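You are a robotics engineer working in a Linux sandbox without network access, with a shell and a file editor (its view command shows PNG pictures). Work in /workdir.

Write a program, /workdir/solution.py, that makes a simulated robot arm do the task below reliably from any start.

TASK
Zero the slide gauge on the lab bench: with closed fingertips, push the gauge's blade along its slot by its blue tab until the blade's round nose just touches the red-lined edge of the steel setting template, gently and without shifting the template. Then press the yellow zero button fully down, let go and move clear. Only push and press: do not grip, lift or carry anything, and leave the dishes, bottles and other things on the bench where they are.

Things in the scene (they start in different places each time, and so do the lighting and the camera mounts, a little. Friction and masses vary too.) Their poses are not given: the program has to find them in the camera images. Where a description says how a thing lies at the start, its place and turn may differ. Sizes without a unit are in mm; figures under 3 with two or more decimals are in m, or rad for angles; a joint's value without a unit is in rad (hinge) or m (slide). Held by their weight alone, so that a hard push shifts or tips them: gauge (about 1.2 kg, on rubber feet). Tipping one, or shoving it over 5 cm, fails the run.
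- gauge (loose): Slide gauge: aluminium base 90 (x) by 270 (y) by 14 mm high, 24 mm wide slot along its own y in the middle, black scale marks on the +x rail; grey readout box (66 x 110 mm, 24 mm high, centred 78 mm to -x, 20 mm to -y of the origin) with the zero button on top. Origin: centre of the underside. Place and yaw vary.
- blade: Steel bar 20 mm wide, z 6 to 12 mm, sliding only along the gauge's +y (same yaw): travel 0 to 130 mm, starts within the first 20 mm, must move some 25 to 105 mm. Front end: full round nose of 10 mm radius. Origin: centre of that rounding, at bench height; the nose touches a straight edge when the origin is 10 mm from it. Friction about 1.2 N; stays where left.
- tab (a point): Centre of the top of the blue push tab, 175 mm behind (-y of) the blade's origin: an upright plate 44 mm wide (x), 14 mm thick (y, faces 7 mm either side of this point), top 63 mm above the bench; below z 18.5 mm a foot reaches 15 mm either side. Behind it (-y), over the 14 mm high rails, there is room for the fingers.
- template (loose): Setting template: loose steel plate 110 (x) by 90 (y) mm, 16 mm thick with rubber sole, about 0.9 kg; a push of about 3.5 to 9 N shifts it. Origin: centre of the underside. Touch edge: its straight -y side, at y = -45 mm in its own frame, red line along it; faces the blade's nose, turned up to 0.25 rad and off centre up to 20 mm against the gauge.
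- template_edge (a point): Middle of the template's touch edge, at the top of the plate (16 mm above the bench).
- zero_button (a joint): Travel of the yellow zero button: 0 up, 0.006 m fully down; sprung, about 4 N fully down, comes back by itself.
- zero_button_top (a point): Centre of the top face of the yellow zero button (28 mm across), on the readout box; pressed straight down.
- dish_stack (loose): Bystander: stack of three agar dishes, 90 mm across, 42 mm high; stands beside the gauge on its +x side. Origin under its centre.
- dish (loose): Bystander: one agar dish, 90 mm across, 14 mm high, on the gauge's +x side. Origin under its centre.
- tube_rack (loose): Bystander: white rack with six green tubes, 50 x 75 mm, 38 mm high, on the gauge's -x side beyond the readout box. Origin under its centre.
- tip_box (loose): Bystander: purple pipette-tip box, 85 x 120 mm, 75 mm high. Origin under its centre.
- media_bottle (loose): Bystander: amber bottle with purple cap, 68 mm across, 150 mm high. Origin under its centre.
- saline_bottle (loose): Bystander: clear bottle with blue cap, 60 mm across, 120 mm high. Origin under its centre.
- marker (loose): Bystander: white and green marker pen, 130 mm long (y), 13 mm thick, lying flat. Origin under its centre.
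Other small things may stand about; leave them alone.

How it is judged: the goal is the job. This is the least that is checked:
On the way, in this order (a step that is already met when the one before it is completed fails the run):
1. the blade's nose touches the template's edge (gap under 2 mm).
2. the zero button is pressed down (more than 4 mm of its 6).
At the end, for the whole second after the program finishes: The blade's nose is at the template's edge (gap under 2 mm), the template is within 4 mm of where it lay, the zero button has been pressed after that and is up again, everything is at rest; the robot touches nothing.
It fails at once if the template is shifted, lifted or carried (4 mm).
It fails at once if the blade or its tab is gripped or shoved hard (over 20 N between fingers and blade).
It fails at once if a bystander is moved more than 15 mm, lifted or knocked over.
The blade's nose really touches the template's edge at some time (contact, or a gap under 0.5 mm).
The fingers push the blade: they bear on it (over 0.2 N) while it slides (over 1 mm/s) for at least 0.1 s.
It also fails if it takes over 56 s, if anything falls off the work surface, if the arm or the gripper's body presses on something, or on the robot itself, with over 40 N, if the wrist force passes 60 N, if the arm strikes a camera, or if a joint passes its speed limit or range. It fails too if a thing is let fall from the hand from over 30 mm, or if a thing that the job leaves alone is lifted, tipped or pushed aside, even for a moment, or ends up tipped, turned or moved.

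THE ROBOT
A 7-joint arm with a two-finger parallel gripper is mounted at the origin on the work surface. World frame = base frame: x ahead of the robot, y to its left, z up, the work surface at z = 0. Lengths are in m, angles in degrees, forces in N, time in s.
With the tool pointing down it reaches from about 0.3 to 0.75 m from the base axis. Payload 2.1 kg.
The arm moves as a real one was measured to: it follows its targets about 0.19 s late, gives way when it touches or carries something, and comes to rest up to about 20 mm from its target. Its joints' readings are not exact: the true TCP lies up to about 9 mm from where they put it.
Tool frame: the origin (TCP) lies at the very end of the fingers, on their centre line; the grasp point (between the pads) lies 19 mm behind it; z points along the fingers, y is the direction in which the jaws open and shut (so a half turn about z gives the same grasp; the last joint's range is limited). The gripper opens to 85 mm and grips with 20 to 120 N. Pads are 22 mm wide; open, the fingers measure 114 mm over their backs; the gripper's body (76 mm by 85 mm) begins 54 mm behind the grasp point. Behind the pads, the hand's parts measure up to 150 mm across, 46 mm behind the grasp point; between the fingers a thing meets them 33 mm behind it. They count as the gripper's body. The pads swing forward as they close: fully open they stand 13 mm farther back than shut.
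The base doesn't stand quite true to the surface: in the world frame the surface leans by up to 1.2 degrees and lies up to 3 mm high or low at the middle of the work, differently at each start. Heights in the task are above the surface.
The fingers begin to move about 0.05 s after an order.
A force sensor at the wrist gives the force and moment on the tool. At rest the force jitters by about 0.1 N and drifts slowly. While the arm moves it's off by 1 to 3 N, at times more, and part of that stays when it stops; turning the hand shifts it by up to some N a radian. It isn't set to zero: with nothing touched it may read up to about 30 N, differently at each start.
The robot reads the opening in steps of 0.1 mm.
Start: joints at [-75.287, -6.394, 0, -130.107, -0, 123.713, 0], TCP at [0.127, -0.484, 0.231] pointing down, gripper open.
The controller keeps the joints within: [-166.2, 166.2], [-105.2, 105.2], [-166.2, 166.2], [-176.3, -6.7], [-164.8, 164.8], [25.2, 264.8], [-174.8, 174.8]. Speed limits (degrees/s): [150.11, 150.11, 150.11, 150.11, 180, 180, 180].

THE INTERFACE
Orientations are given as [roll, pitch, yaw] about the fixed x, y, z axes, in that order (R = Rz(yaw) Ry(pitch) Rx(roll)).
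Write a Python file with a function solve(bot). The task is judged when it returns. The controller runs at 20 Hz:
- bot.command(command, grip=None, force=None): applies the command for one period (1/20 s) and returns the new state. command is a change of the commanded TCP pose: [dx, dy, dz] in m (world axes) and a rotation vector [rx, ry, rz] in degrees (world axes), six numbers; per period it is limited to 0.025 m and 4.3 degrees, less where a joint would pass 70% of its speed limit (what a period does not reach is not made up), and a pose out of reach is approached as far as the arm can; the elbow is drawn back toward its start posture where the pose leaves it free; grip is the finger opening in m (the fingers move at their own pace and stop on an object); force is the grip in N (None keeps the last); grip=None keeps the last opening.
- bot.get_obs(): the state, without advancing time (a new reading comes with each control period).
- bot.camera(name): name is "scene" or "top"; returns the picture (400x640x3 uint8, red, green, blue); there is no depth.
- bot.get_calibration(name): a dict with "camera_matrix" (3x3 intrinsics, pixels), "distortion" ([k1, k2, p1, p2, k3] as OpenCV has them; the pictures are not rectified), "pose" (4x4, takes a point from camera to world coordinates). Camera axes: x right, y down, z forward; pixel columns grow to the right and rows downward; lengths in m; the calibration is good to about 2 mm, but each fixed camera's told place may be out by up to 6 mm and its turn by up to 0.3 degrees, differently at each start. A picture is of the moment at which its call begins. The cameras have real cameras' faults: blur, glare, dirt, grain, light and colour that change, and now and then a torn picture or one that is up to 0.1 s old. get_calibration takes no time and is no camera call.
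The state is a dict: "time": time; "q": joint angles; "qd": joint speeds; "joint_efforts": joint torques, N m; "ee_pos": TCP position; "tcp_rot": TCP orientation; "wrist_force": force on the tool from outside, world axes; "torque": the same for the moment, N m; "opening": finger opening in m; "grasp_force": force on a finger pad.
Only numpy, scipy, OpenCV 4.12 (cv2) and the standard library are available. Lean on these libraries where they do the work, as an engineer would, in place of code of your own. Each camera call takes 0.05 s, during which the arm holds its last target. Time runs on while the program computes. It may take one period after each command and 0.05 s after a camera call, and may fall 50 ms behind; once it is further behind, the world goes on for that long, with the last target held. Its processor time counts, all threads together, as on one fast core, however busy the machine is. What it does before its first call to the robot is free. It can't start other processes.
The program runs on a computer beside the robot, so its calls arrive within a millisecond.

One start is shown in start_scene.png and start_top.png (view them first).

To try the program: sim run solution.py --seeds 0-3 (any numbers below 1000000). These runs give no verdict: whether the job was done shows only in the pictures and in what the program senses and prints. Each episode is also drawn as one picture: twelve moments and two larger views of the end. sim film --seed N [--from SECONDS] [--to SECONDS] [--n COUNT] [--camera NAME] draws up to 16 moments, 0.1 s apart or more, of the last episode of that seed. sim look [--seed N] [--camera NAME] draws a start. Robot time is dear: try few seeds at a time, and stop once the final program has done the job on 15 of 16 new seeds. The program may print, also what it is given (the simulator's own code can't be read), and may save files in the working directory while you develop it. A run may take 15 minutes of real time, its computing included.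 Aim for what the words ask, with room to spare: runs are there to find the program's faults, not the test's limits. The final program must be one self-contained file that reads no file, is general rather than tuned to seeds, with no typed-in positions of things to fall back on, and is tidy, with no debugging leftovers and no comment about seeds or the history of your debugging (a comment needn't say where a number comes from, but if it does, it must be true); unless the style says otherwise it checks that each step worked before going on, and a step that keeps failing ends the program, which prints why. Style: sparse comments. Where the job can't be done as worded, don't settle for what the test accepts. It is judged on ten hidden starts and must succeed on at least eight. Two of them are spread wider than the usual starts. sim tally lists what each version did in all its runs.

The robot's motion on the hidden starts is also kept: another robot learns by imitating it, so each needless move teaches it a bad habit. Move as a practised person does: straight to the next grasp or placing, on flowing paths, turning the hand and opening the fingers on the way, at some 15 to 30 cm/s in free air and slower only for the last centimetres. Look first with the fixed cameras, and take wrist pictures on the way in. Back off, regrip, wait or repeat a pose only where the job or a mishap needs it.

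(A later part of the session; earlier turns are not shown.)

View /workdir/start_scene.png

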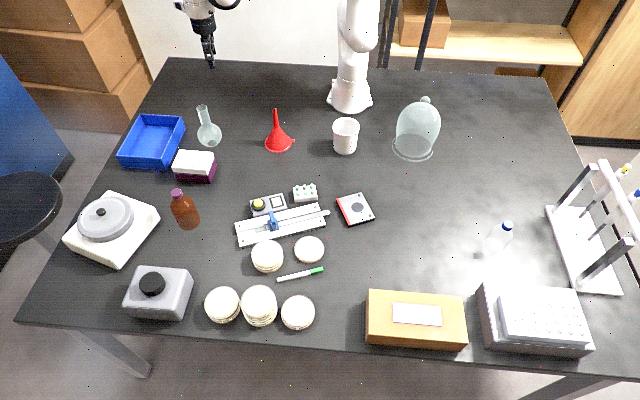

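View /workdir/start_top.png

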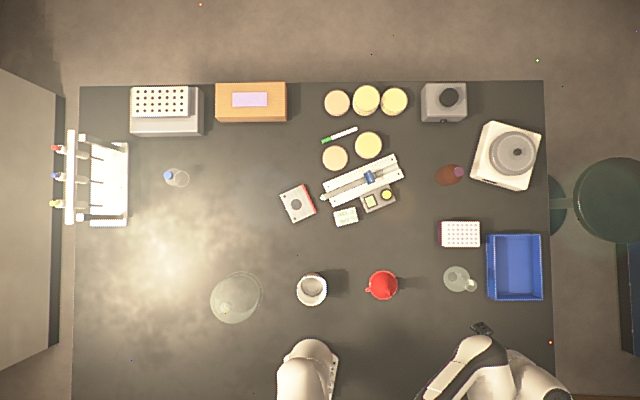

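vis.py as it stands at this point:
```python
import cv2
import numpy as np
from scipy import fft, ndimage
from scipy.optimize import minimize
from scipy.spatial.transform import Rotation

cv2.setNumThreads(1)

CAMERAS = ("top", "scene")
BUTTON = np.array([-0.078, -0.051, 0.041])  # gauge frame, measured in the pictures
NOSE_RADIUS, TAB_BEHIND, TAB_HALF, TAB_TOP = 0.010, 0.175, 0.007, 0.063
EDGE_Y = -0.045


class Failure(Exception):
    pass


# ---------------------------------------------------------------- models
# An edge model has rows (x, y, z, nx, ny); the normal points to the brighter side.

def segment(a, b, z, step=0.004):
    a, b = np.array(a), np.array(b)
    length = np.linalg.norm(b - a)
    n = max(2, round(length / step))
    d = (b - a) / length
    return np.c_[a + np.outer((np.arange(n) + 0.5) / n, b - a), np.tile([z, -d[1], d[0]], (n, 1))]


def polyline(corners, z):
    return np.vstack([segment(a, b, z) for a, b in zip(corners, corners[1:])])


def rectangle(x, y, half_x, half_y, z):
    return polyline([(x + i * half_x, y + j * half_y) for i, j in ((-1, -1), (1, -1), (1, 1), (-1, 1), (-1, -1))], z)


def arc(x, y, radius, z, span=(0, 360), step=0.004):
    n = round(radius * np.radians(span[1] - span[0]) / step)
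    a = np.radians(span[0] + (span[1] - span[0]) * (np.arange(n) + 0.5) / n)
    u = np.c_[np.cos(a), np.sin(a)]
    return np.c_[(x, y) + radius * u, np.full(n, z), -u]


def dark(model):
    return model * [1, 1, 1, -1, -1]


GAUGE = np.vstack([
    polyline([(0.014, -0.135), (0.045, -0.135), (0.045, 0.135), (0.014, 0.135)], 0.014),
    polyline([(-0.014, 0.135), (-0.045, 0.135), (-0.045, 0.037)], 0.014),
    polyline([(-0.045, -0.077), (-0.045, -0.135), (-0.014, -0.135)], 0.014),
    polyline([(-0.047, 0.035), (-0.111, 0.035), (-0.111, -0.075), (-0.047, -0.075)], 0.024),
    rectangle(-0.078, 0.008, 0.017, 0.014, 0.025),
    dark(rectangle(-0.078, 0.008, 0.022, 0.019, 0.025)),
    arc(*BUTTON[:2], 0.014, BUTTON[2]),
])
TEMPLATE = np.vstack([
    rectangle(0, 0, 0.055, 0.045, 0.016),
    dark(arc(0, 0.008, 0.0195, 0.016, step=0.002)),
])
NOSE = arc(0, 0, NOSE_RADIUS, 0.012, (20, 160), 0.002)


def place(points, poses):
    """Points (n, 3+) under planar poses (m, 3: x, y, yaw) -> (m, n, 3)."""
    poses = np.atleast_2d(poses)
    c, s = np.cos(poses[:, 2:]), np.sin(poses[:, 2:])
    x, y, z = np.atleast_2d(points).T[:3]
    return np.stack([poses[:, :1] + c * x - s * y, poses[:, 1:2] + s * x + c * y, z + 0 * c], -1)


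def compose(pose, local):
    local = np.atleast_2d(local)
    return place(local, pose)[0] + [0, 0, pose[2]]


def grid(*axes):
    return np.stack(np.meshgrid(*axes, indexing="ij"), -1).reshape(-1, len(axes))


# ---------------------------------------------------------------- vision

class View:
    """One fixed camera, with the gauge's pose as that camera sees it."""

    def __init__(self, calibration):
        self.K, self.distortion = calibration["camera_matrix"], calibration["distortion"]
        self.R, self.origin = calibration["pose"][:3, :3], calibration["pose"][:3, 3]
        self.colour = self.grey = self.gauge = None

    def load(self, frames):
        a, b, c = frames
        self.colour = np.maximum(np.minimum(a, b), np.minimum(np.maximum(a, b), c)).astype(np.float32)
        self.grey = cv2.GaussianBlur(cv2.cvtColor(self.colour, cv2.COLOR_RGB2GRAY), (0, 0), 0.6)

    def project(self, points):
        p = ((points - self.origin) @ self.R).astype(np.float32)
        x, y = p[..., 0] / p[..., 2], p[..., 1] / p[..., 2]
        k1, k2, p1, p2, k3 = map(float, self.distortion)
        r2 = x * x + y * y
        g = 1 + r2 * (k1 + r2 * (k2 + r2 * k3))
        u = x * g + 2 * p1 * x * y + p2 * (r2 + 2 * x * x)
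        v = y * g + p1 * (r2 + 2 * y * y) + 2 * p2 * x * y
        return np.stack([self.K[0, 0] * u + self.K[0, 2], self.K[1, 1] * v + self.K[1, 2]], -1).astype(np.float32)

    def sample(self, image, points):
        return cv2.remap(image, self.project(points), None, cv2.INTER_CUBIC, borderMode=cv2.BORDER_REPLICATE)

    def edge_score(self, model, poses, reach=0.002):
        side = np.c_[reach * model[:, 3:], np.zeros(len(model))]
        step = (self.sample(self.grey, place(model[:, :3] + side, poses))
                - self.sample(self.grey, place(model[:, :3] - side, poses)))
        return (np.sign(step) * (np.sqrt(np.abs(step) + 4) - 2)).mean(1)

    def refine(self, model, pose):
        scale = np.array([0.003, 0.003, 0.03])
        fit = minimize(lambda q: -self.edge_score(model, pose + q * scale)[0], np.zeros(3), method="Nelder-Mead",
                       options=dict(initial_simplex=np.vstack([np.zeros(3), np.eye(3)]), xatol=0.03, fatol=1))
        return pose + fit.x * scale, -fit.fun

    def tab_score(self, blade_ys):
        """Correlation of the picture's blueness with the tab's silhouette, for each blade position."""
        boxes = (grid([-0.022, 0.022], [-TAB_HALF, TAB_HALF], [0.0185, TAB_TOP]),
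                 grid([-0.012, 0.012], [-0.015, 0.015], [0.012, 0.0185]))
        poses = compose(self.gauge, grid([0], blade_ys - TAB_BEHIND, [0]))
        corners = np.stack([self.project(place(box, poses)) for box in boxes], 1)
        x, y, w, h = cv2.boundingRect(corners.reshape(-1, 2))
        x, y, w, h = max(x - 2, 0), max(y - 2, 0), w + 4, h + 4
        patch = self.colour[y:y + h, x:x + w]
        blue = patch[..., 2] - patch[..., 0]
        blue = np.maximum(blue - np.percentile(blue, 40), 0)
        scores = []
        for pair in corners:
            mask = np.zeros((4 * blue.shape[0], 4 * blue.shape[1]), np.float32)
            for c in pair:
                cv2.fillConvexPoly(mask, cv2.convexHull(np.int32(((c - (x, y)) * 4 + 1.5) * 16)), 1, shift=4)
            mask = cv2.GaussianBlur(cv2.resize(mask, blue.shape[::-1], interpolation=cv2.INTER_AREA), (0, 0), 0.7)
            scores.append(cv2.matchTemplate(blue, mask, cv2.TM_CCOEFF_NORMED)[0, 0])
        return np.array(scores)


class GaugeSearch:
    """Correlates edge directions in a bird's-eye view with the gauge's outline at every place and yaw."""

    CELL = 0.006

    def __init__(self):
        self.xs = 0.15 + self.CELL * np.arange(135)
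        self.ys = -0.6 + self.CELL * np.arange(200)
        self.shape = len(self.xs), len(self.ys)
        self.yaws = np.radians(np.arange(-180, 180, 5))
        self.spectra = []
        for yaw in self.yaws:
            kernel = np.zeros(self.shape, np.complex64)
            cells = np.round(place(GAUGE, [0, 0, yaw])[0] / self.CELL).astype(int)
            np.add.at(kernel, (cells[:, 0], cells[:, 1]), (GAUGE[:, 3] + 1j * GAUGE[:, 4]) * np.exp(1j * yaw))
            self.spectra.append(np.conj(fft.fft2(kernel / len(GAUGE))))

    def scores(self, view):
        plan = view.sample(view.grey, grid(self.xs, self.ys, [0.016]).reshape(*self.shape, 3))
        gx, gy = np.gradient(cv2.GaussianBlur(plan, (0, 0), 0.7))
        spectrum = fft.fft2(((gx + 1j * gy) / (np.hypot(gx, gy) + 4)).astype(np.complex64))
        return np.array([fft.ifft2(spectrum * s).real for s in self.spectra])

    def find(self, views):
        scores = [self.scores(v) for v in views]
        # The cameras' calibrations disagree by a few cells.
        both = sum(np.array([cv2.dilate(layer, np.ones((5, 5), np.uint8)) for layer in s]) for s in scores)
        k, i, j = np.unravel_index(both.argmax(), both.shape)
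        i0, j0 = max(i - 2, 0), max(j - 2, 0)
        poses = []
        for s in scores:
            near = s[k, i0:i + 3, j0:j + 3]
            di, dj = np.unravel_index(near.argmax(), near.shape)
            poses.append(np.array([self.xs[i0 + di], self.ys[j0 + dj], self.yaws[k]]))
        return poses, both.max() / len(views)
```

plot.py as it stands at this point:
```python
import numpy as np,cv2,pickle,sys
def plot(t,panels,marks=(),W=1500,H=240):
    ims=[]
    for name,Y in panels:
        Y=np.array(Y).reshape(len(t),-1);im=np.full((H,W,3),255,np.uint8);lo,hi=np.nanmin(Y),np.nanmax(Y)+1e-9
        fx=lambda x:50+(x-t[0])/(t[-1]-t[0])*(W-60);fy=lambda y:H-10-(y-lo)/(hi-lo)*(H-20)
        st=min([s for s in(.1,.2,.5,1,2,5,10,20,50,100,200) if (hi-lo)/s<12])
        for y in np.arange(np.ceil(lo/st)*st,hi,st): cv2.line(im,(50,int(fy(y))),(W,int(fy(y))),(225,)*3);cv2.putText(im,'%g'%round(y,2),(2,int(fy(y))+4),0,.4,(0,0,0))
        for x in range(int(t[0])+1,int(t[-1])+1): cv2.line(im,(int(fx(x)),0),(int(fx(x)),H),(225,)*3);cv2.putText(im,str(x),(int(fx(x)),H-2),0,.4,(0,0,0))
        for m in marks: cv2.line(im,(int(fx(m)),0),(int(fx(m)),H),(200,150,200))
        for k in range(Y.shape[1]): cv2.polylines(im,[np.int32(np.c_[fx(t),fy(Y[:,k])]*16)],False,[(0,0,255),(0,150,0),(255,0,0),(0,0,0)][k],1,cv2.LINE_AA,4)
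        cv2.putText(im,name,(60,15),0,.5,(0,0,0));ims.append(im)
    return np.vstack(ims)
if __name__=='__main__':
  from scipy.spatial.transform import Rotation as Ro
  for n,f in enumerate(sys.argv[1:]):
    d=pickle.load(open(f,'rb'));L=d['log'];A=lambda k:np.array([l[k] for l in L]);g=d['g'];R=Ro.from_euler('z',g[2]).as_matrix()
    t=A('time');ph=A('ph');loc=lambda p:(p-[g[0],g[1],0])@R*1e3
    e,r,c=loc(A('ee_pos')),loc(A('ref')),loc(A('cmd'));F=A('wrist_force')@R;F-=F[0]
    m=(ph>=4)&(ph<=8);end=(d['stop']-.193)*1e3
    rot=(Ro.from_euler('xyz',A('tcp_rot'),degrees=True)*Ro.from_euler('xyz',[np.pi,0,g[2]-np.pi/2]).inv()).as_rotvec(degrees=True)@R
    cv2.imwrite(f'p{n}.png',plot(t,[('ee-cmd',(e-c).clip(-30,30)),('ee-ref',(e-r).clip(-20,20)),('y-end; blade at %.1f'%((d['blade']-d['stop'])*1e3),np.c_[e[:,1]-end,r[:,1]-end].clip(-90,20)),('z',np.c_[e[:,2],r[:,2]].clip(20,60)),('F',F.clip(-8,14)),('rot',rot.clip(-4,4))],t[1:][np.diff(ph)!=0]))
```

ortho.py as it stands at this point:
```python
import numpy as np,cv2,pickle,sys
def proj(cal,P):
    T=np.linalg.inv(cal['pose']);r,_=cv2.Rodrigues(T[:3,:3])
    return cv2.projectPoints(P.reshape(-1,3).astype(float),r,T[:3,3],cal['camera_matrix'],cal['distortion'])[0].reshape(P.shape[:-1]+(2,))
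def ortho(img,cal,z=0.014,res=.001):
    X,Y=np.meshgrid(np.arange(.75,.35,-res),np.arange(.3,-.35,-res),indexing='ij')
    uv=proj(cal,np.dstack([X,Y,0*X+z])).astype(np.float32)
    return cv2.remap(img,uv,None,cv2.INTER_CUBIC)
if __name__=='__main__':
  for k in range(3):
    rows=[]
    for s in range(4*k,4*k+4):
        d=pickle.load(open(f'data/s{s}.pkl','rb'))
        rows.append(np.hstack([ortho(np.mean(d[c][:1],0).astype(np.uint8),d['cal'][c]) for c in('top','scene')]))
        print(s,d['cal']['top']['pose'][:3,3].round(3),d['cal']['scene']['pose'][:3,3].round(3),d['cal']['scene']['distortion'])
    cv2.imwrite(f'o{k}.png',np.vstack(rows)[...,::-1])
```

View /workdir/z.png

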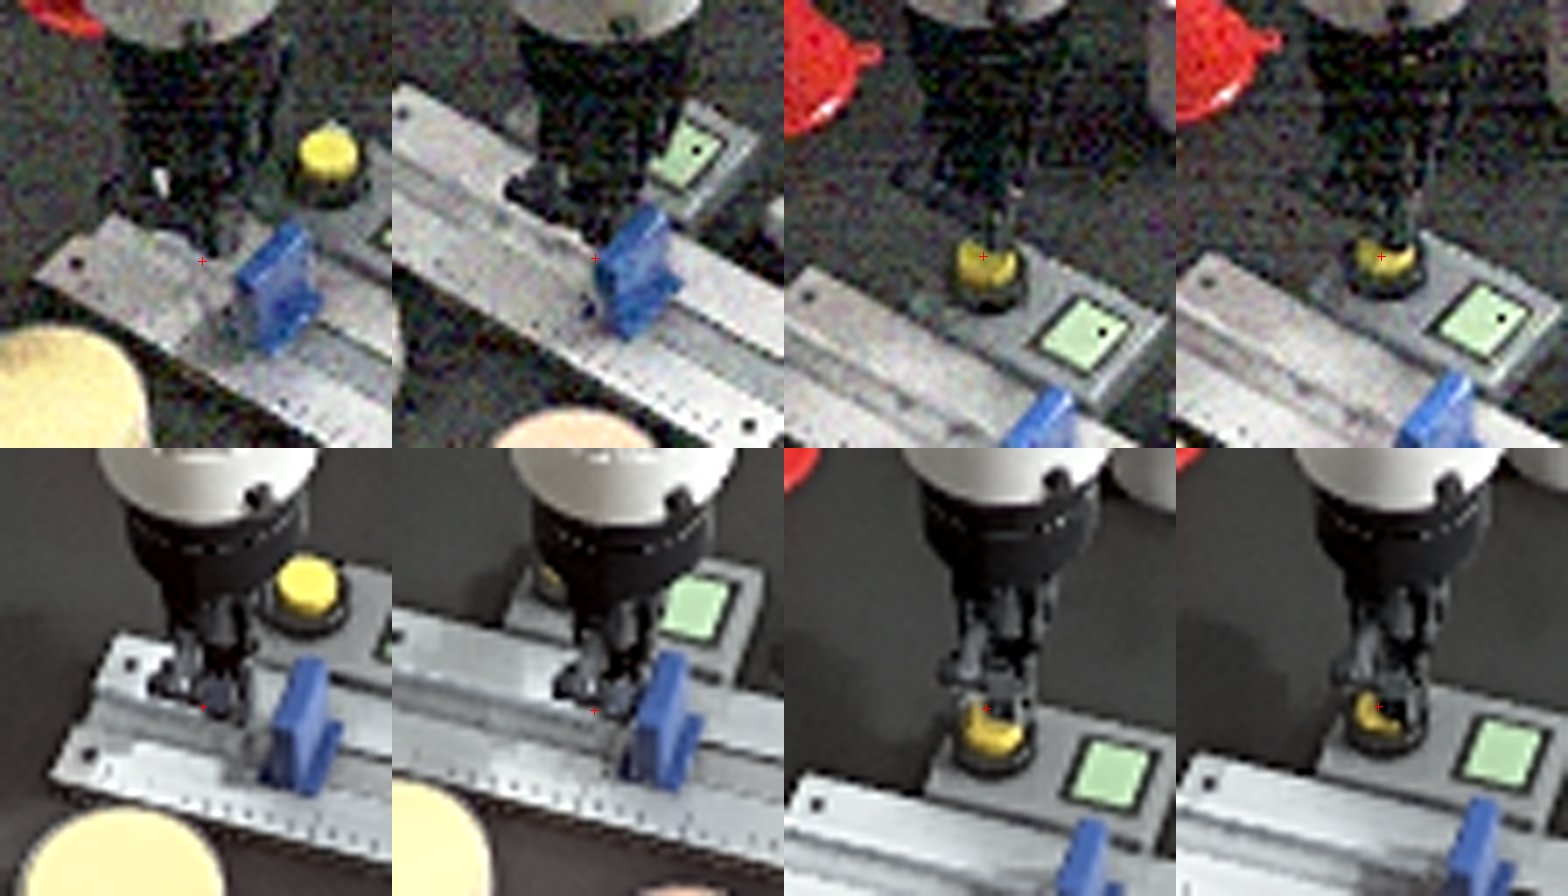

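```bash
cd /workdir; python3 - <<'E'
import pickle,numpy as np
for f in('5064','5735'):
    L=pickle.load(open(f'data/e_{f}.pkl','rb'))['log'];e=np.array([l['ee_pos'] for l in L]);c=np.array([l['cmd'] for l in L]);ph=np.array([l['ph'] for l in L])
    m=np.isin(ph,[0,1,2,3,9,10,11]);i=np.arange(len(c))
    for d in(1.5,2,2.5,3,3.5,4):
        cd=np.c_[[np.interp(i-d,i,c[:,k]) for k in range(3)]].T
        print(f,d,((e-cd)[m].std(0)*1e3).round(1))
    t=np.array([l['time'] for l in L]);print(np.unique(np.diff(t).round(3)), L[-1]['opening'],L[-1]['grasp_force'],L[-1]['q'])
E
```

```text
5064 1.5 [12.2  8.4 10.8]
5064 2 [10.2  6.8  9.2]
5064 2.5 [8.2 5.3 7.7]
5064 3 [6.5 3.9 6.1]
5064 3.5 [5.1 3.  4.7]
5064 4 [4.7 2.9 3.4]
[0.05 0.15] 0.0 0.0 [ -14.42308056   -7.73724662   -1.18694327 -147.57471592   -1.83971359
  140.20110692  106.73294752]
5735 1.5 [14.1  8.5 10.5]
5735 2 [11.7  6.7  9. ]
5735 2.5 [9.3 5.  7.4]
5735 3 [7.1 3.6 6. ]
5735 3.5 [5.4 3.  4.6]
5735 4 [4.6 3.5 3.4]
[0.05 0.15] 0.0 0.0 [  -8.97939067    2.13051063   -1.00660438 -135.57844278   -1.79165007
  138.25579199   94.82906678]
```

```bash
cd /workdir; python3 - <<'E'
s=open('vis.py').read()
s=s.replace('''import cv2
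import numpy as np
from scipy import fft, ndimage
''','''"""Zero the slide gauge: push the blade to the template, then press the zero button."""
from collections import namedtuple

import cv2
import numpy as np
from scipy import fft
from scipy.interpolate import BSpline
''')
s=s.replace('''EDGE_Y = -0.045
''','''EDGE_DISTANCE = 0.045
FINGER_HALF = 0.011

DT, LAG_STEPS = 0.05, 4
PUSH_HEIGHT = 0.040
FREE_SPEED, PUSH_SPEED, TOUCH_SPEED, CREEP_SPEED, PRESS_SPEED = 0.28, 0.05, 0.03, 0.006, 0.02
ACCELERATION = 0.6
AIM_ERROR = 0.02  # cameras and joint readings together

Layout = namedtuple("Layout", "gauge tab travel")  # tab: the TCP's gauge y when the fingers meet the tab
''')
s=s.replace("self.colour = self.grey = self.gauge = None","self.colour = self.grey = self.gauge = None")
s=s.replace('''        a, b, c = frames
''','''        a, b, c = frames  # the median rejects a torn picture
''')
s+='''

def trust(scores):
    """Weights that fade out a camera dazzled by glare."""
    return np.clip(np.array(scores) / 6, 0.01, 1) ** 3


def measure(search, views):
    poses, match = search.find(views)
    poses, scores = zip(*(view.refine(GAUGE, pose) for view, pose in zip(views, poses)))
    if match < 0.3 or max(scores) < 3:
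        raise Failure("cannot see the gauge")
    for view, pose in zip(views, poses):
        view.gauge = pose
    # The oblique scene camera is the poorer judge of world x.
    gauge = np.average(poses, 0, trust(scores)[:, None] * [[2, 1, 1], [1, 1, 1]])

    # Blade and template are measured against the gauge within each picture, so calibration errors cancel.
    ys = np.arange(0.128, 0.163, 0.001)
    fits = [v.edge_score(NOSE, compose(v.gauge, grid([0], ys, [0]))) + 20 * v.tab_score(ys) for v in views]
    blade = ys[(trust(scores) @ fits).argmax()]

    candidates = grid(np.arange(-0.036, 0.037, 0.006), np.arange(0.195, 0.345, 0.005), np.arange(-0.35, 0.36, 0.1))
    best = candidates[sum(v.edge_score(TEMPLATE[::4], compose(v.gauge, candidates), 0.004) for v in views).argmax()]
    stops, template_scores = [], []
    for view in views:
        pose, score = view.refine(TEMPLATE, compose(view.gauge, best)[0])
        x, y, turn = place(pose - view.gauge, [0, 0, -view.gauge[2]])[0, 0]
        stops.append(y + x * np.tan(turn) - (EDGE_DISTANCE + NOSE_RADIUS) / np.cos(turn))
        template_scores.append(score)
    travel = np.average(stops, weights=trust(np.minimum(scores, template_scores))) - blade
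    if max(template_scores) < 3 or not 0.01 < travel < 0.135:
        raise Failure("cannot see the template ahead of the blade")
    return Layout(gauge, blade - TAB_BEHIND - TAB_HALF - FINGER_HALF, travel)


def look(bot, search):
    views = [View(bot.get_calibration(name)) for name in CAMERAS]
    for tries_left in (2, 1, 0):
        frames = [[bot.camera(name) for name in CAMERAS] for _ in range(3)]
        for view, pictures in zip(views, zip(*frames)):
            view.load(pictures)
        try:
            return measure(search, views)
        except Failure:
            if not tries_left:
                raise


# ---------------------------------------------------------------- motion

def plan_path(points, start_speed, end_speed):
    """One position per period along a smooth curve that rounds the corners between the points."""
    knots = np.r_[0, 0, np.linspace(0, 1, len(points) - 1), 1, 1]
    curve = BSpline(knots, np.array(points, float), 2)(np.linspace(0, 1, 300))
    steps = np.diff(curve, axis=0)
    ds = np.linalg.norm(steps, axis=1) + 1e-9
    s = np.r_[0, np.cumsum(ds)]
    curvature = np.linalg.norm(np.diff(steps / ds[:, None], axis=0), axis=1) / ds[1:] + 1e-9
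    limit = np.r_[start_speed, np.minimum(FREE_SPEED, np.sqrt(ACCELERATION / curvature)), end_speed]
    ramps = limit[:, None] ** 2 + 2 * ACCELERATION * np.abs(s[:, None] - s)
    speed = np.sqrt(ramps.min(0))
    t = np.r_[0, np.cumsum(2 * ds / (speed[1:] + speed[:-1]))]
    times = np.linspace(0, t[-1], int(np.ceil(t[-1] / DT)) + 1)[1:]
    return np.stack([np.interp(times, t, axis) for axis in curve.T], 1)


class Arm:
    """Drives the closed hand in the gauge's frame and records its positions and forces in that frame."""

    def __init__(self, bot, gauge):
        self.bot = bot
        self.origin = np.r_[gauge[:2], 0]
        self.axes = Rotation.from_euler("z", gauge[2]).as_matrix()
        state = bot.get_obs()
        self.rotation = Rotation.from_euler("xyz", state["tcp_rot"], degrees=True)
        self.positions, self.forces = [], []
        self.record(state)
        self.commanded = self.position
        self.targets = [self.position] * (LAG_STEPS + 1)
        self.trim = np.zeros(3)

    @property
    def position(self):
        return self.positions[-1]

    @property
    def target(self):
        return self.targets[-1]

    def record(self, state):
        self.opening = state["opening"]
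        self.positions.append((state["ee_pos"] - self.origin) @ self.axes)
        self.forces.append(state["wrist_force"] @ self.axes)

    def step(self, target, rotation=None, trim_gain=0.0):
        """One period. The trim integrates away the arm's sag and friction; it stays fixed during contact."""
        rotation = self.rotation if rotation is None else rotation
        command = target + self.trim
        turn = (rotation * self.rotation.inv()).as_rotvec(degrees=True)
        self.record(self.bot.command(np.r_[self.axes @ (command - self.commanded), turn], grip=0.0, force=20))
        self.commanded, self.rotation = command, rotation
        self.targets.append(target)
        error = self.targets[-1 - LAG_STEPS] - self.position
        self.trim = np.clip(self.trim + DT * np.multiply(trim_gain, error), -0.02, 0.02)

    def move(self, points, end_speed=0.0, rotation=None):
        """From rest through the points, with the turn finished before the last stretch."""
        path = plan_path([self.target, *points], 0.0, end_speed)
        start = self.rotation
        turn = np.zeros(3) if rotation is None else (rotation * start.inv()).as_rotvec()
        for target, u in zip(path, np.minimum(np.linspace(0, 1.3, len(path)), 1)):
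            self.step(target, Rotation.from_rotvec(turn * u * u * (3 - 2 * u)) * start, trim_gain=1.5)

    def release(self, axis):
        """Restart the target from where the hand stands, which takes the load off a contact."""
        target = self.target.copy()
        target[axis] = self.position[axis]
        self.step(target)
        self.targets[-1 - LAG_STEPS:] = [target] * (LAG_STEPS + 1)

    def force(self, axis, first, last=None):
        return np.median([f[axis] for f in self.forces[first:last]])

    def moved(self, axis, periods):
        return abs(self.position[axis] - self.positions[-1 - periods][axis])


# ---------------------------------------------------------------- task

def hand_rotation(gauge):
    """Pointing down with the jaws across the slot, so that both pads' flat sides bear on the tab."""
    yaw = gauge[2] % np.pi - np.pi / 2
    if np.arctan2(gauge[1], gauge[0]) - (yaw - np.pi) < np.radians(150):  # the last joint's angle
        yaw -= np.pi
    return Rotation.from_euler("xyz", [np.pi, 0, yaw])


def approach(arm, layout):
    behind = layout.tab - AIM_ERROR - 0.018
    arm.move([(0, behind, 0.20), (0, behind, PUSH_HEIGHT), (0, behind + 0.013, PUSH_HEIGHT)],
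             TOUCH_SPEED, hand_rotation(layout.gauge))
    if arm.opening > 0.005:
        raise Failure("the fingers did not close")


def push_blade(arm, layout):
    """Slides the blade until the template stalls the hand; returns the aiming error felt along the slot."""
    tab, travel = layout.tab, layout.travel
    touch, speed = None, TOUCH_SPEED
    free = arm.force(1, -10)
    for _ in range(round(20 / DT)):
        before_tab = arm.position[1] < tab - 0.01 and touch is None
        arm.step(arm.target + (0, speed * DT, 0), trim_gain=np.array([1.5, 0, 1.5]) * before_tab)
        y = arm.position[1]
        load = free - arm.force(1, -3)
        rise = arm.force(1, -13, -4) - arm.force(1, -3)
        seeking = touch is None and y < tab + AIM_ERROR
        if seeking and y > tab - AIM_ERROR and rise > 0.7:
            touch, free = arm.positions[-3][1], arm.force(1, -13, -4)

        stalled = (arm.moved(1, 8) < 0.0005 and rise > 0.6) or arm.moved(1, 14) < 0.0005
        if stalled or free - arm.force(1, -7) > 4.5:
            if abs(y - tab - travel) < AIM_ERROR or (touch is not None and abs(y - touch - travel) < 0.008):
                print(f"blade at the template, load {load:.1f} N")
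                return y - tab - travel
            if load > 4.5:
                raise Failure("the blade is blocked before the template")
        if y > tab + travel + AIM_ERROR + 0.008:
            raise Failure("no contact where the template was seen")

        end = (tab - 0.01 if touch is None else touch) + travel
        under_way = arm.target[1] - arm.targets[-1 - LAG_STEPS][1]
        wanted = 3 * (end - y - under_way - 0.004)
        if seeking:
            wanted = TOUCH_SPEED
        if load > 3.5:
            wanted = CREEP_SPEED
        speed = np.clip(wanted, CREEP_SPEED, min(PUSH_SPEED, speed + 0.005))
    raise Failure("the push did not finish in time")


def bottom_out(arm):
    """Presses down to a hard stop; true if the button's spring was felt over the stroke above that stop."""
    first = len(arm.positions)
    free = arm.force(2, -10)
    while arm.position[2] > BUTTON[2] - 0.006 - AIM_ERROR and arm.force(2, -2) - free < 15:
        in_air = arm.force(2, -2) - free < 1 and arm.position[2] > BUTTON[2]
        arm.step(arm.target - (0, 0, PRESS_SPEED * DT), trim_gain=np.array([2.5, 2.5, 0]) * in_air)
        if arm.moved(2, 4) < 0.0004 and arm.force(2, -3) - free > 5.5:
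            break
        if arm.target[2] < arm.position[2] - 0.04:
            return False
    else:
        return False
    height = np.array(arm.positions[first - 10:])[:, 2] - arm.position[2]
    force = np.array(arm.forces[first - 10:])[:, 2]
    stroke, air = (height > 0.002) & (height < 0.005), height > 0.007
    return stroke.any() and air.any() and np.median(force[stroke]) - np.median(force[air]) > 1.0


def press_button(arm, aim_error):
    clear = BUTTON[2] + 0.045
    arm.release(1)
    _, y, z = arm.target
    route = [(0, y - 0.012, z), (0, y - 0.012, clear)]
    for across in (0, 0.012, -0.012):
        x, y = BUTTON[0] + across, BUTTON[1] + aim_error
        arm.move(route + [(x, y, clear), (x, y, BUTTON[2] + 0.018)], PRESS_SPEED)
        pressed = bottom_out(arm)
        arm.release(2)
        if pressed:
            print("zero button pressed")
            return
        route = [(x, y, clear)]
    raise Failure("the zero button's stroke was not felt")


def move_clear(arm):
    x, y, _ = arm.target
    arm.move([(x, y, 0.08), (x, y, 0.13)])
    for _ in range(2 * LAG_STEPS):
        arm.step(arm.target)


def solve(bot):
    search = GaugeSearch()
    arm = None
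    try:
        layout = look(bot, search)
        print(f"blade to travel {1000 * layout.travel:.0f} mm")
        arm = Arm(bot, layout.gauge)
        approach(arm, layout)
        press_button(arm, push_blade(arm, layout))
    except Failure as reason:
        print(f"stopped: {reason}")
        if arm is not None:
            arm.release(1)
    if arm is not None:
        move_clear(arm)
'''
open('solution.py','w').write(s)
E
cat > dbg.py <<'E'


import pickle
_solve=solve;_Arm=Arm;_look=look;D={}
class Arm(_Arm):
    def __init__(s,*a): super().__init__(*a);D['arm']=s
def look(*a):
    D['layout']=_look(*a);return D['layout']
class Spy:
    def __init__(s,b): s.b=b;s.log=[];s.pics={c:[] for c in CAMERAS}
    def __getattr__(s,k): return getattr(s.b,k)
    def camera(s,c): p=s.b.camera(c);s.pics[c].append(p);return p
    def command(s,c,**k): o=s.b.command(c,**k);s.log.append(dict(o,c=c));return o
def solve(bot):
    b=Spy(bot);_solve(b)
    for i in range(3):
        for c in CAMERAS:b.camera(c)
    a=D['arm'];name='data/r_%d.pkl'%(D['layout'].gauge[0]*1e5);print(name)
    pickle.dump(dict(log=b.log,pics=b.pics,layout=tuple(D['layout']),cal={c:bot.get_calibration(c) for c in CAMERAS},pos=np.array(a.positions[1:]),F=np.array(a.forces[1:]),ref=np.array(a.targets[5:])),open(name,'wb'))
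E
cat > ana.py <<'E'
from solution import *
from plot import plot
import pickle,sys
np.set_printoptions(precision=1,suppress=True,linewidth=200)
GS=GaugeSearch()
for n,f in enumerate(sys.argv[1:]):
    d=pickle.load(open(f,'rb'));g,tab,travel=d['layout'];t=np.array([l['time'] for l in d['log']]);P=d['pos']*1e3;R=d['ref']*1e3;F=d['F']-d['F'][0]
    end=(tab+travel)*1e3;v=np.linalg.norm(np.gradient(P,t,axis=0),axis=1);Rd=R[np.maximum(np.arange(len(R))-4,0)]
    cv2.imwrite(f'p{n}.png',plot(t,[('speed',v),('ee-delayed ref',(P-Rd).clip(-20,20)),('y-end; blade at %.1f'%(-travel*1e3),np.c_[P[:,1]-end,R[:,1]-end].clip(-140,20)),('z',np.c_[P[:,2],R[:,2]].clip(20,100)),('F',F.clip(-8,14))]))
    k=np.argmax(np.where((P[:,2]<60)&(abs(P[:,0])<20),P[:,1],-1e9));kb=np.argmin(np.where(P[:,0]<-50,P[:,2],1e9))
    out=[]
    vs=[View(d['cal'][c]) for c in CAMERAS]
    for w,c in zip(vs,CAMERAS): w.load(d['pics'][c][:3])
    measure(GS,vs);ims=[]
    for w,c in zip(vs,CAMERAS):
        C=grid(np.arange(-.036,.037,.004),[tab+travel+.193+.055+x for x in(-.006,-.003,0,.003,.006)],np.arange(-.3,.31,.05));C=compose(w.gauge,C)
        p0,_=w.refine(TEMPLATE,C[w.edge_score(TEMPLATE,C).argmax()]);w.load(d['pics'][c][-3:]);p1,_=w.refine(TEMPLATE,p0)
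        out.append(place(p1-p0,[0,0,-g[2]])[0,0,:2]*1e3)
    m=(P[:k,1]>end-travel*1e3+15)&(P[:k,2]<60)
    print(f,'T %.1f'%t[-1],'yaw %.0f travel %.0f aim %.1f'%(np.degrees(g[2]),travel*1e3,P[k,1]-end),'push xz',P[k,[0,2]],'Fy peak %.1f'%(-F[k-20:k+10,1].min()),'bottom',P[kb]-BUTTON*1e3-[0,P[k,1]-end,0],'Fz %.1f'%F[:,2].max(),'tmpl shift',*out)
E
python3 - <<'E'
from solution import *
import pickle
GS=GaugeSearch()
for s in range(12):
    d=pickle.load(open(f'data/s{s}.pkl','rb'))
    r=[]
    for kill in(None,0,1):
        vs=[View(d['cal'][c]) for c in CAMERAS]
        for k,(v,c) in enumerate(zip(vs,CAMERAS)): v.load([p*0+255 for p in d[c][:3]] if k==kill else d[c][:3])
        try: l=measure(GS,vs);r.append(np.round(np.r_[l.gauge,l.tab,l.travel]*1e3))
        except Failure as e: r.append(str(e))
    print(s,*r,hand_rotation(r[0]/1e3).as_euler('xyz',degrees=True).round())
E
```

```text
0 [ 509. -113. -532.  -41.   63.] cannot see the gauge [ 515. -113. -535.  -42.   64.] [ 180.    0. -120.]
1 [618.  40. 225. -52.  83.] cannot see the gauge [615.  44. 224. -51.  82.] [180.   0. -77.]
2 [ 574.  -56. -228.  -46.   43.] cannot see the gauge [ 576.  -59. -233.  -45.   44.] [ 180.    0. -103.]
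3 [ 592. -112.  413.  -56.   68.] cannot see the gauge [ 591. -114.  409.  -56.   68.] [180.   0. -66.]
4 [ 519. -150. -736.  -46.   74.] cannot see the gauge [ 519. -149. -738.  -47.   74.] [ 180.    0. -132.]
5 [ 520. -144.  -45.  -56.   65.] cannot see the gauge [ 519. -142.  -53.  -56.   65.] [180.   0. -93.]
6 [494. -63. -43. -38.  63.] cannot see the gauge [494. -63. -42. -38.  63.] [180.   0. -92.]
7 [586.  -9.  55. -52.  44.] cannot see the gauge [588. -11.  53. -52.  44.] [180.   0. -87.]
8 [585. 136. 114. -41.  51.] cannot see the gauge [582. 136. 118. -41.  52.] [180.   0. -83.]
9 [590. -57.  19. -43.  70.] cannot see the gauge [593. -58.  19. -42.  69.] [180.   0. -89.]
10 [ 576. -168. -281.  -48.   73.] cannot see the gauge [ 575. -170. -283.  -48.   73.] [ 180.    0. -106.]
11 [ 500. -110. -120.  -56.   50.] cannot see the gauge cannot see the gauge [180.   0. -97.]
```

```bash
cd /workdir; python3 - <<'E'
s=open('solution.py').read()
a=s.index("    def release(");b=s.index("    def force(")
s=s[:a]+s[b:]
s=s.replace('''        for target, u in zip(path, np.minimum(np.linspace(0, 1.3, len(path)), 1)):
            self.step(target, Rotation.from_rotvec(turn * u * u * (3 - 2 * u)) * start, trim_gain=1.5)
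''','''        for i, target in enumerate(path):
            u = min(1.3 * (i + 1) / len(path), 1)
            unloaded = i * DT > 0.6
            self.step(target, Rotation.from_rotvec(turn * u * u * (3 - 2 * u)) * start, trim_gain=1.5 * unloaded)
''')
s=s.replace('''    arm.release(1)
    _, y, z = arm.target
    route = [(0, y - 0.012, z), (0, y - 0.012, clear)]
''','''    y = arm.position[1]
    route = [(0, y, PUSH_HEIGHT), (0, y - 0.015, PUSH_HEIGHT), (0, y - 0.015, clear)]
''')
s=s.replace('''        pressed = bottom_out(arm)
        arm.release(2)
        if pressed:
''','''        if bottom_out(arm):
''')
s=s.replace('''        if arm is not None:
            arm.release(1)
''','')
s=s.replace('''    x, y, _ = arm.target
    arm.move(''','''    x, y, _ = arm.position
    arm.move(''')
s=s.replace("        return poses, both.max() / len(views)\n","        return poses\n")
s=s.replace('''    poses, match = search.find(views)
    poses, scores = zip(*(view.refine(GAUGE, pose) for view, pose in zip(views, poses)))
    if match < 0.3 or max(scores) < 3:''','''    poses, scores = zip(*(view.refine(GAUGE, pose) for view, pose in zip(views, search.find(views))))
    if max(scores) < 3:''')
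open('solution.py','w').write(s)
E
cat > kill.py <<'E'
from solution import *
import pickle,glob
GS=GaugeSearch()
for f in sorted(glob.glob('data/[sr]*.pkl')):
    d=pickle.load(open(f,'rb'));pics=d.get('pics',d)
    r=[]
    for kill in(None,0,1):
        vs=[View(d['cal'][c]) for c in CAMERAS]
        for k,(v,c) in enumerate(zip(vs,CAMERAS)): v.load([p*0+255 for p in pics[c][:3]] if k==kill else pics[c][:3])
        try: l=measure(GS,vs);r.append(np.round(np.r_[l.gauge,l.tab,l.travel]*1e3))
        except Failure as e: r.append(str(e))
    print(f,*r)
E
python3 kill.py; cat solution.py dbg.py > run2.py; sim run run2.py --seeds 4,6,11,1 | tee out.txt; python3 ana.py $(grep -o 'data/r_.*pkl' out.txt)
```

```text
data/s0.pkl [ 509. -113. -532.  -41.   63.] [ 498. -113. -528.  -41.   63.] [ 515. -113. -535.  -42.   64.]
data/s1.pkl [618.  40. 225. -52.  83.] [625.  35. 226. -53.  83.] [615.  44. 224. -51.  82.]
data/s10.pkl [ 576. -168. -281.  -48.   73.] [ 578. -165. -280.  -48.   72.] [ 575. -170. -283.  -48.   73.]
data/s11.pkl [ 500. -110. -120.  -56.   50.] cannot see the template ahead of the blade cannot see the gauge
data/s2.pkl [ 574.  -56. -228.  -46.   43.] [ 571.  -53. -223.  -47.   42.] [ 576.  -59. -233.  -45.   44.]
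data/s3.pkl [ 592. -112.  413.  -56.   68.] [ 595. -110.  416.  -57.   68.] [ 591. -114.  409.  -56.   68.]
data/s4.pkl [ 519. -150. -736.  -46.   74.] cannot see the gauge [ 519. -149. -738.  -47.   74.]
data/s5.pkl [ 520. -144.  -45.  -56.   65.] [ 521. -145.  -38.  -57.   66.] [ 519. -142.  -53.  -56.   65.]
data/s6.pkl [494. -63. -43. -38.  63.] [496. -62. -48. -38.  64.] [494. -63. -42. -38.  63.]
data/s7.pkl [586.  -9.  55. -52.  44.] [582.  -6.  58. -53.  45.] [588. -11.  53. -52.  44.]
data/s8.pkl [585. 136. 114. -41.  51.] [590. 135. 111. -41.  50.] [582. 136. 118. -41.  52.]
data/s9.pkl [590. -57.  19. -43.  70.] [585. -56.  19. -43.  70.] [593. -58.  19. -42.  69.]
seed 4: ran (13.7 s, 0.1 s of it while the program computed)
  peaks (forces smoothed over 0.04 s; joint_speed as a share of its limit): {'wrist_N': 11.1, 'joint_speed': 0.41}
  printed:
    blade to travel 74 mm
    blade at the template, load 2.2 N
    zero button pressed
    data/r_51871.pkl
seed 6: ran (13.33 s, 0.08 s of it while the program computed)
  peaks (forces smoothed over 0.04 s; joint_speed as a share of its limit): {'wrist_N': 11.69, 'joint_speed': 0.26}
  printed:
    blade to travel 63 mm
    blade at the template, load 2.2 N
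    zero button pressed
    data/r_49416.pkl
seed 11: ran (12.54 s, 0.09 s of it while the program computed)
  peaks (forces smoothed over 0.04 s; joint_speed as a share of its limit): {'wrist_N': 11.15, 'joint_speed': 0.27}
  printed:
    blade to travel 50 mm
    blade at the template, load 2.6 N
    zero button pressed
    data/r_49950.pkl
seed 1: ran (14.87 s, 0.07 s of it while the program computed)
  peaks (forces smoothed over 0.04 s; joint_speed as a share of its limit): {'wrist_N': 10.27, 'joint_speed': 0.24}
  printed:
    blade to travel 83 mm
    blade at the template, load 2.1 N
    zero button pressed
    data/r_61812.pkl
seed 1 drawn, picture: /workdir/pics/film_18_1.png
seed 4 drawn, picture: /workdir/pics/film_18_4.png
seed 6 drawn, picture: /workdir/pics/film_18_6.png
seed 11 drawn, picture: /workdir/pics/film_18_11.png
4 run
data/r_51871.pkl T 12.1 yaw -42 travel 74 aim 1.4 push xz [ 3.5 39.3] Fy peak 2.1 bottom [-1.3 -0.5  5. ] Fz 10.2 tmpl shift [0. 0.] [-0.   0.1]
data/r_49416.pkl T 11.7 yaw -2 travel 63 aim -4.9 push xz [ 8.6 38.8] Fy peak 2.8 bottom [-0.7  0.3  4.4] Fz 11.1 tmpl shift [-0.1  0.2] [0. 0.]
data/r_49950.pkl T 10.9 yaw -7 travel 50 aim -8.0 push xz [ 8.4 38.7] Fy peak 2.8 bottom [ 1.3  0.4 -3.3] Fz 11.5 tmpl shift [1.2 1.7] [-0.1  0.2]
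data/r_61812.pkl T 13.3 yaw 13 travel 83 aim -12.3 push xz [ 5.8 39.8] Fy peak 2.4 bottom [0.2 0.2 0.5] Fz 9.8 tmpl shift [-0.2  0.4] [-0.1  0. ]
```

View /workdir/p1.png

View /workdir/p3.png

View /workdir/pics/film_18_4.png

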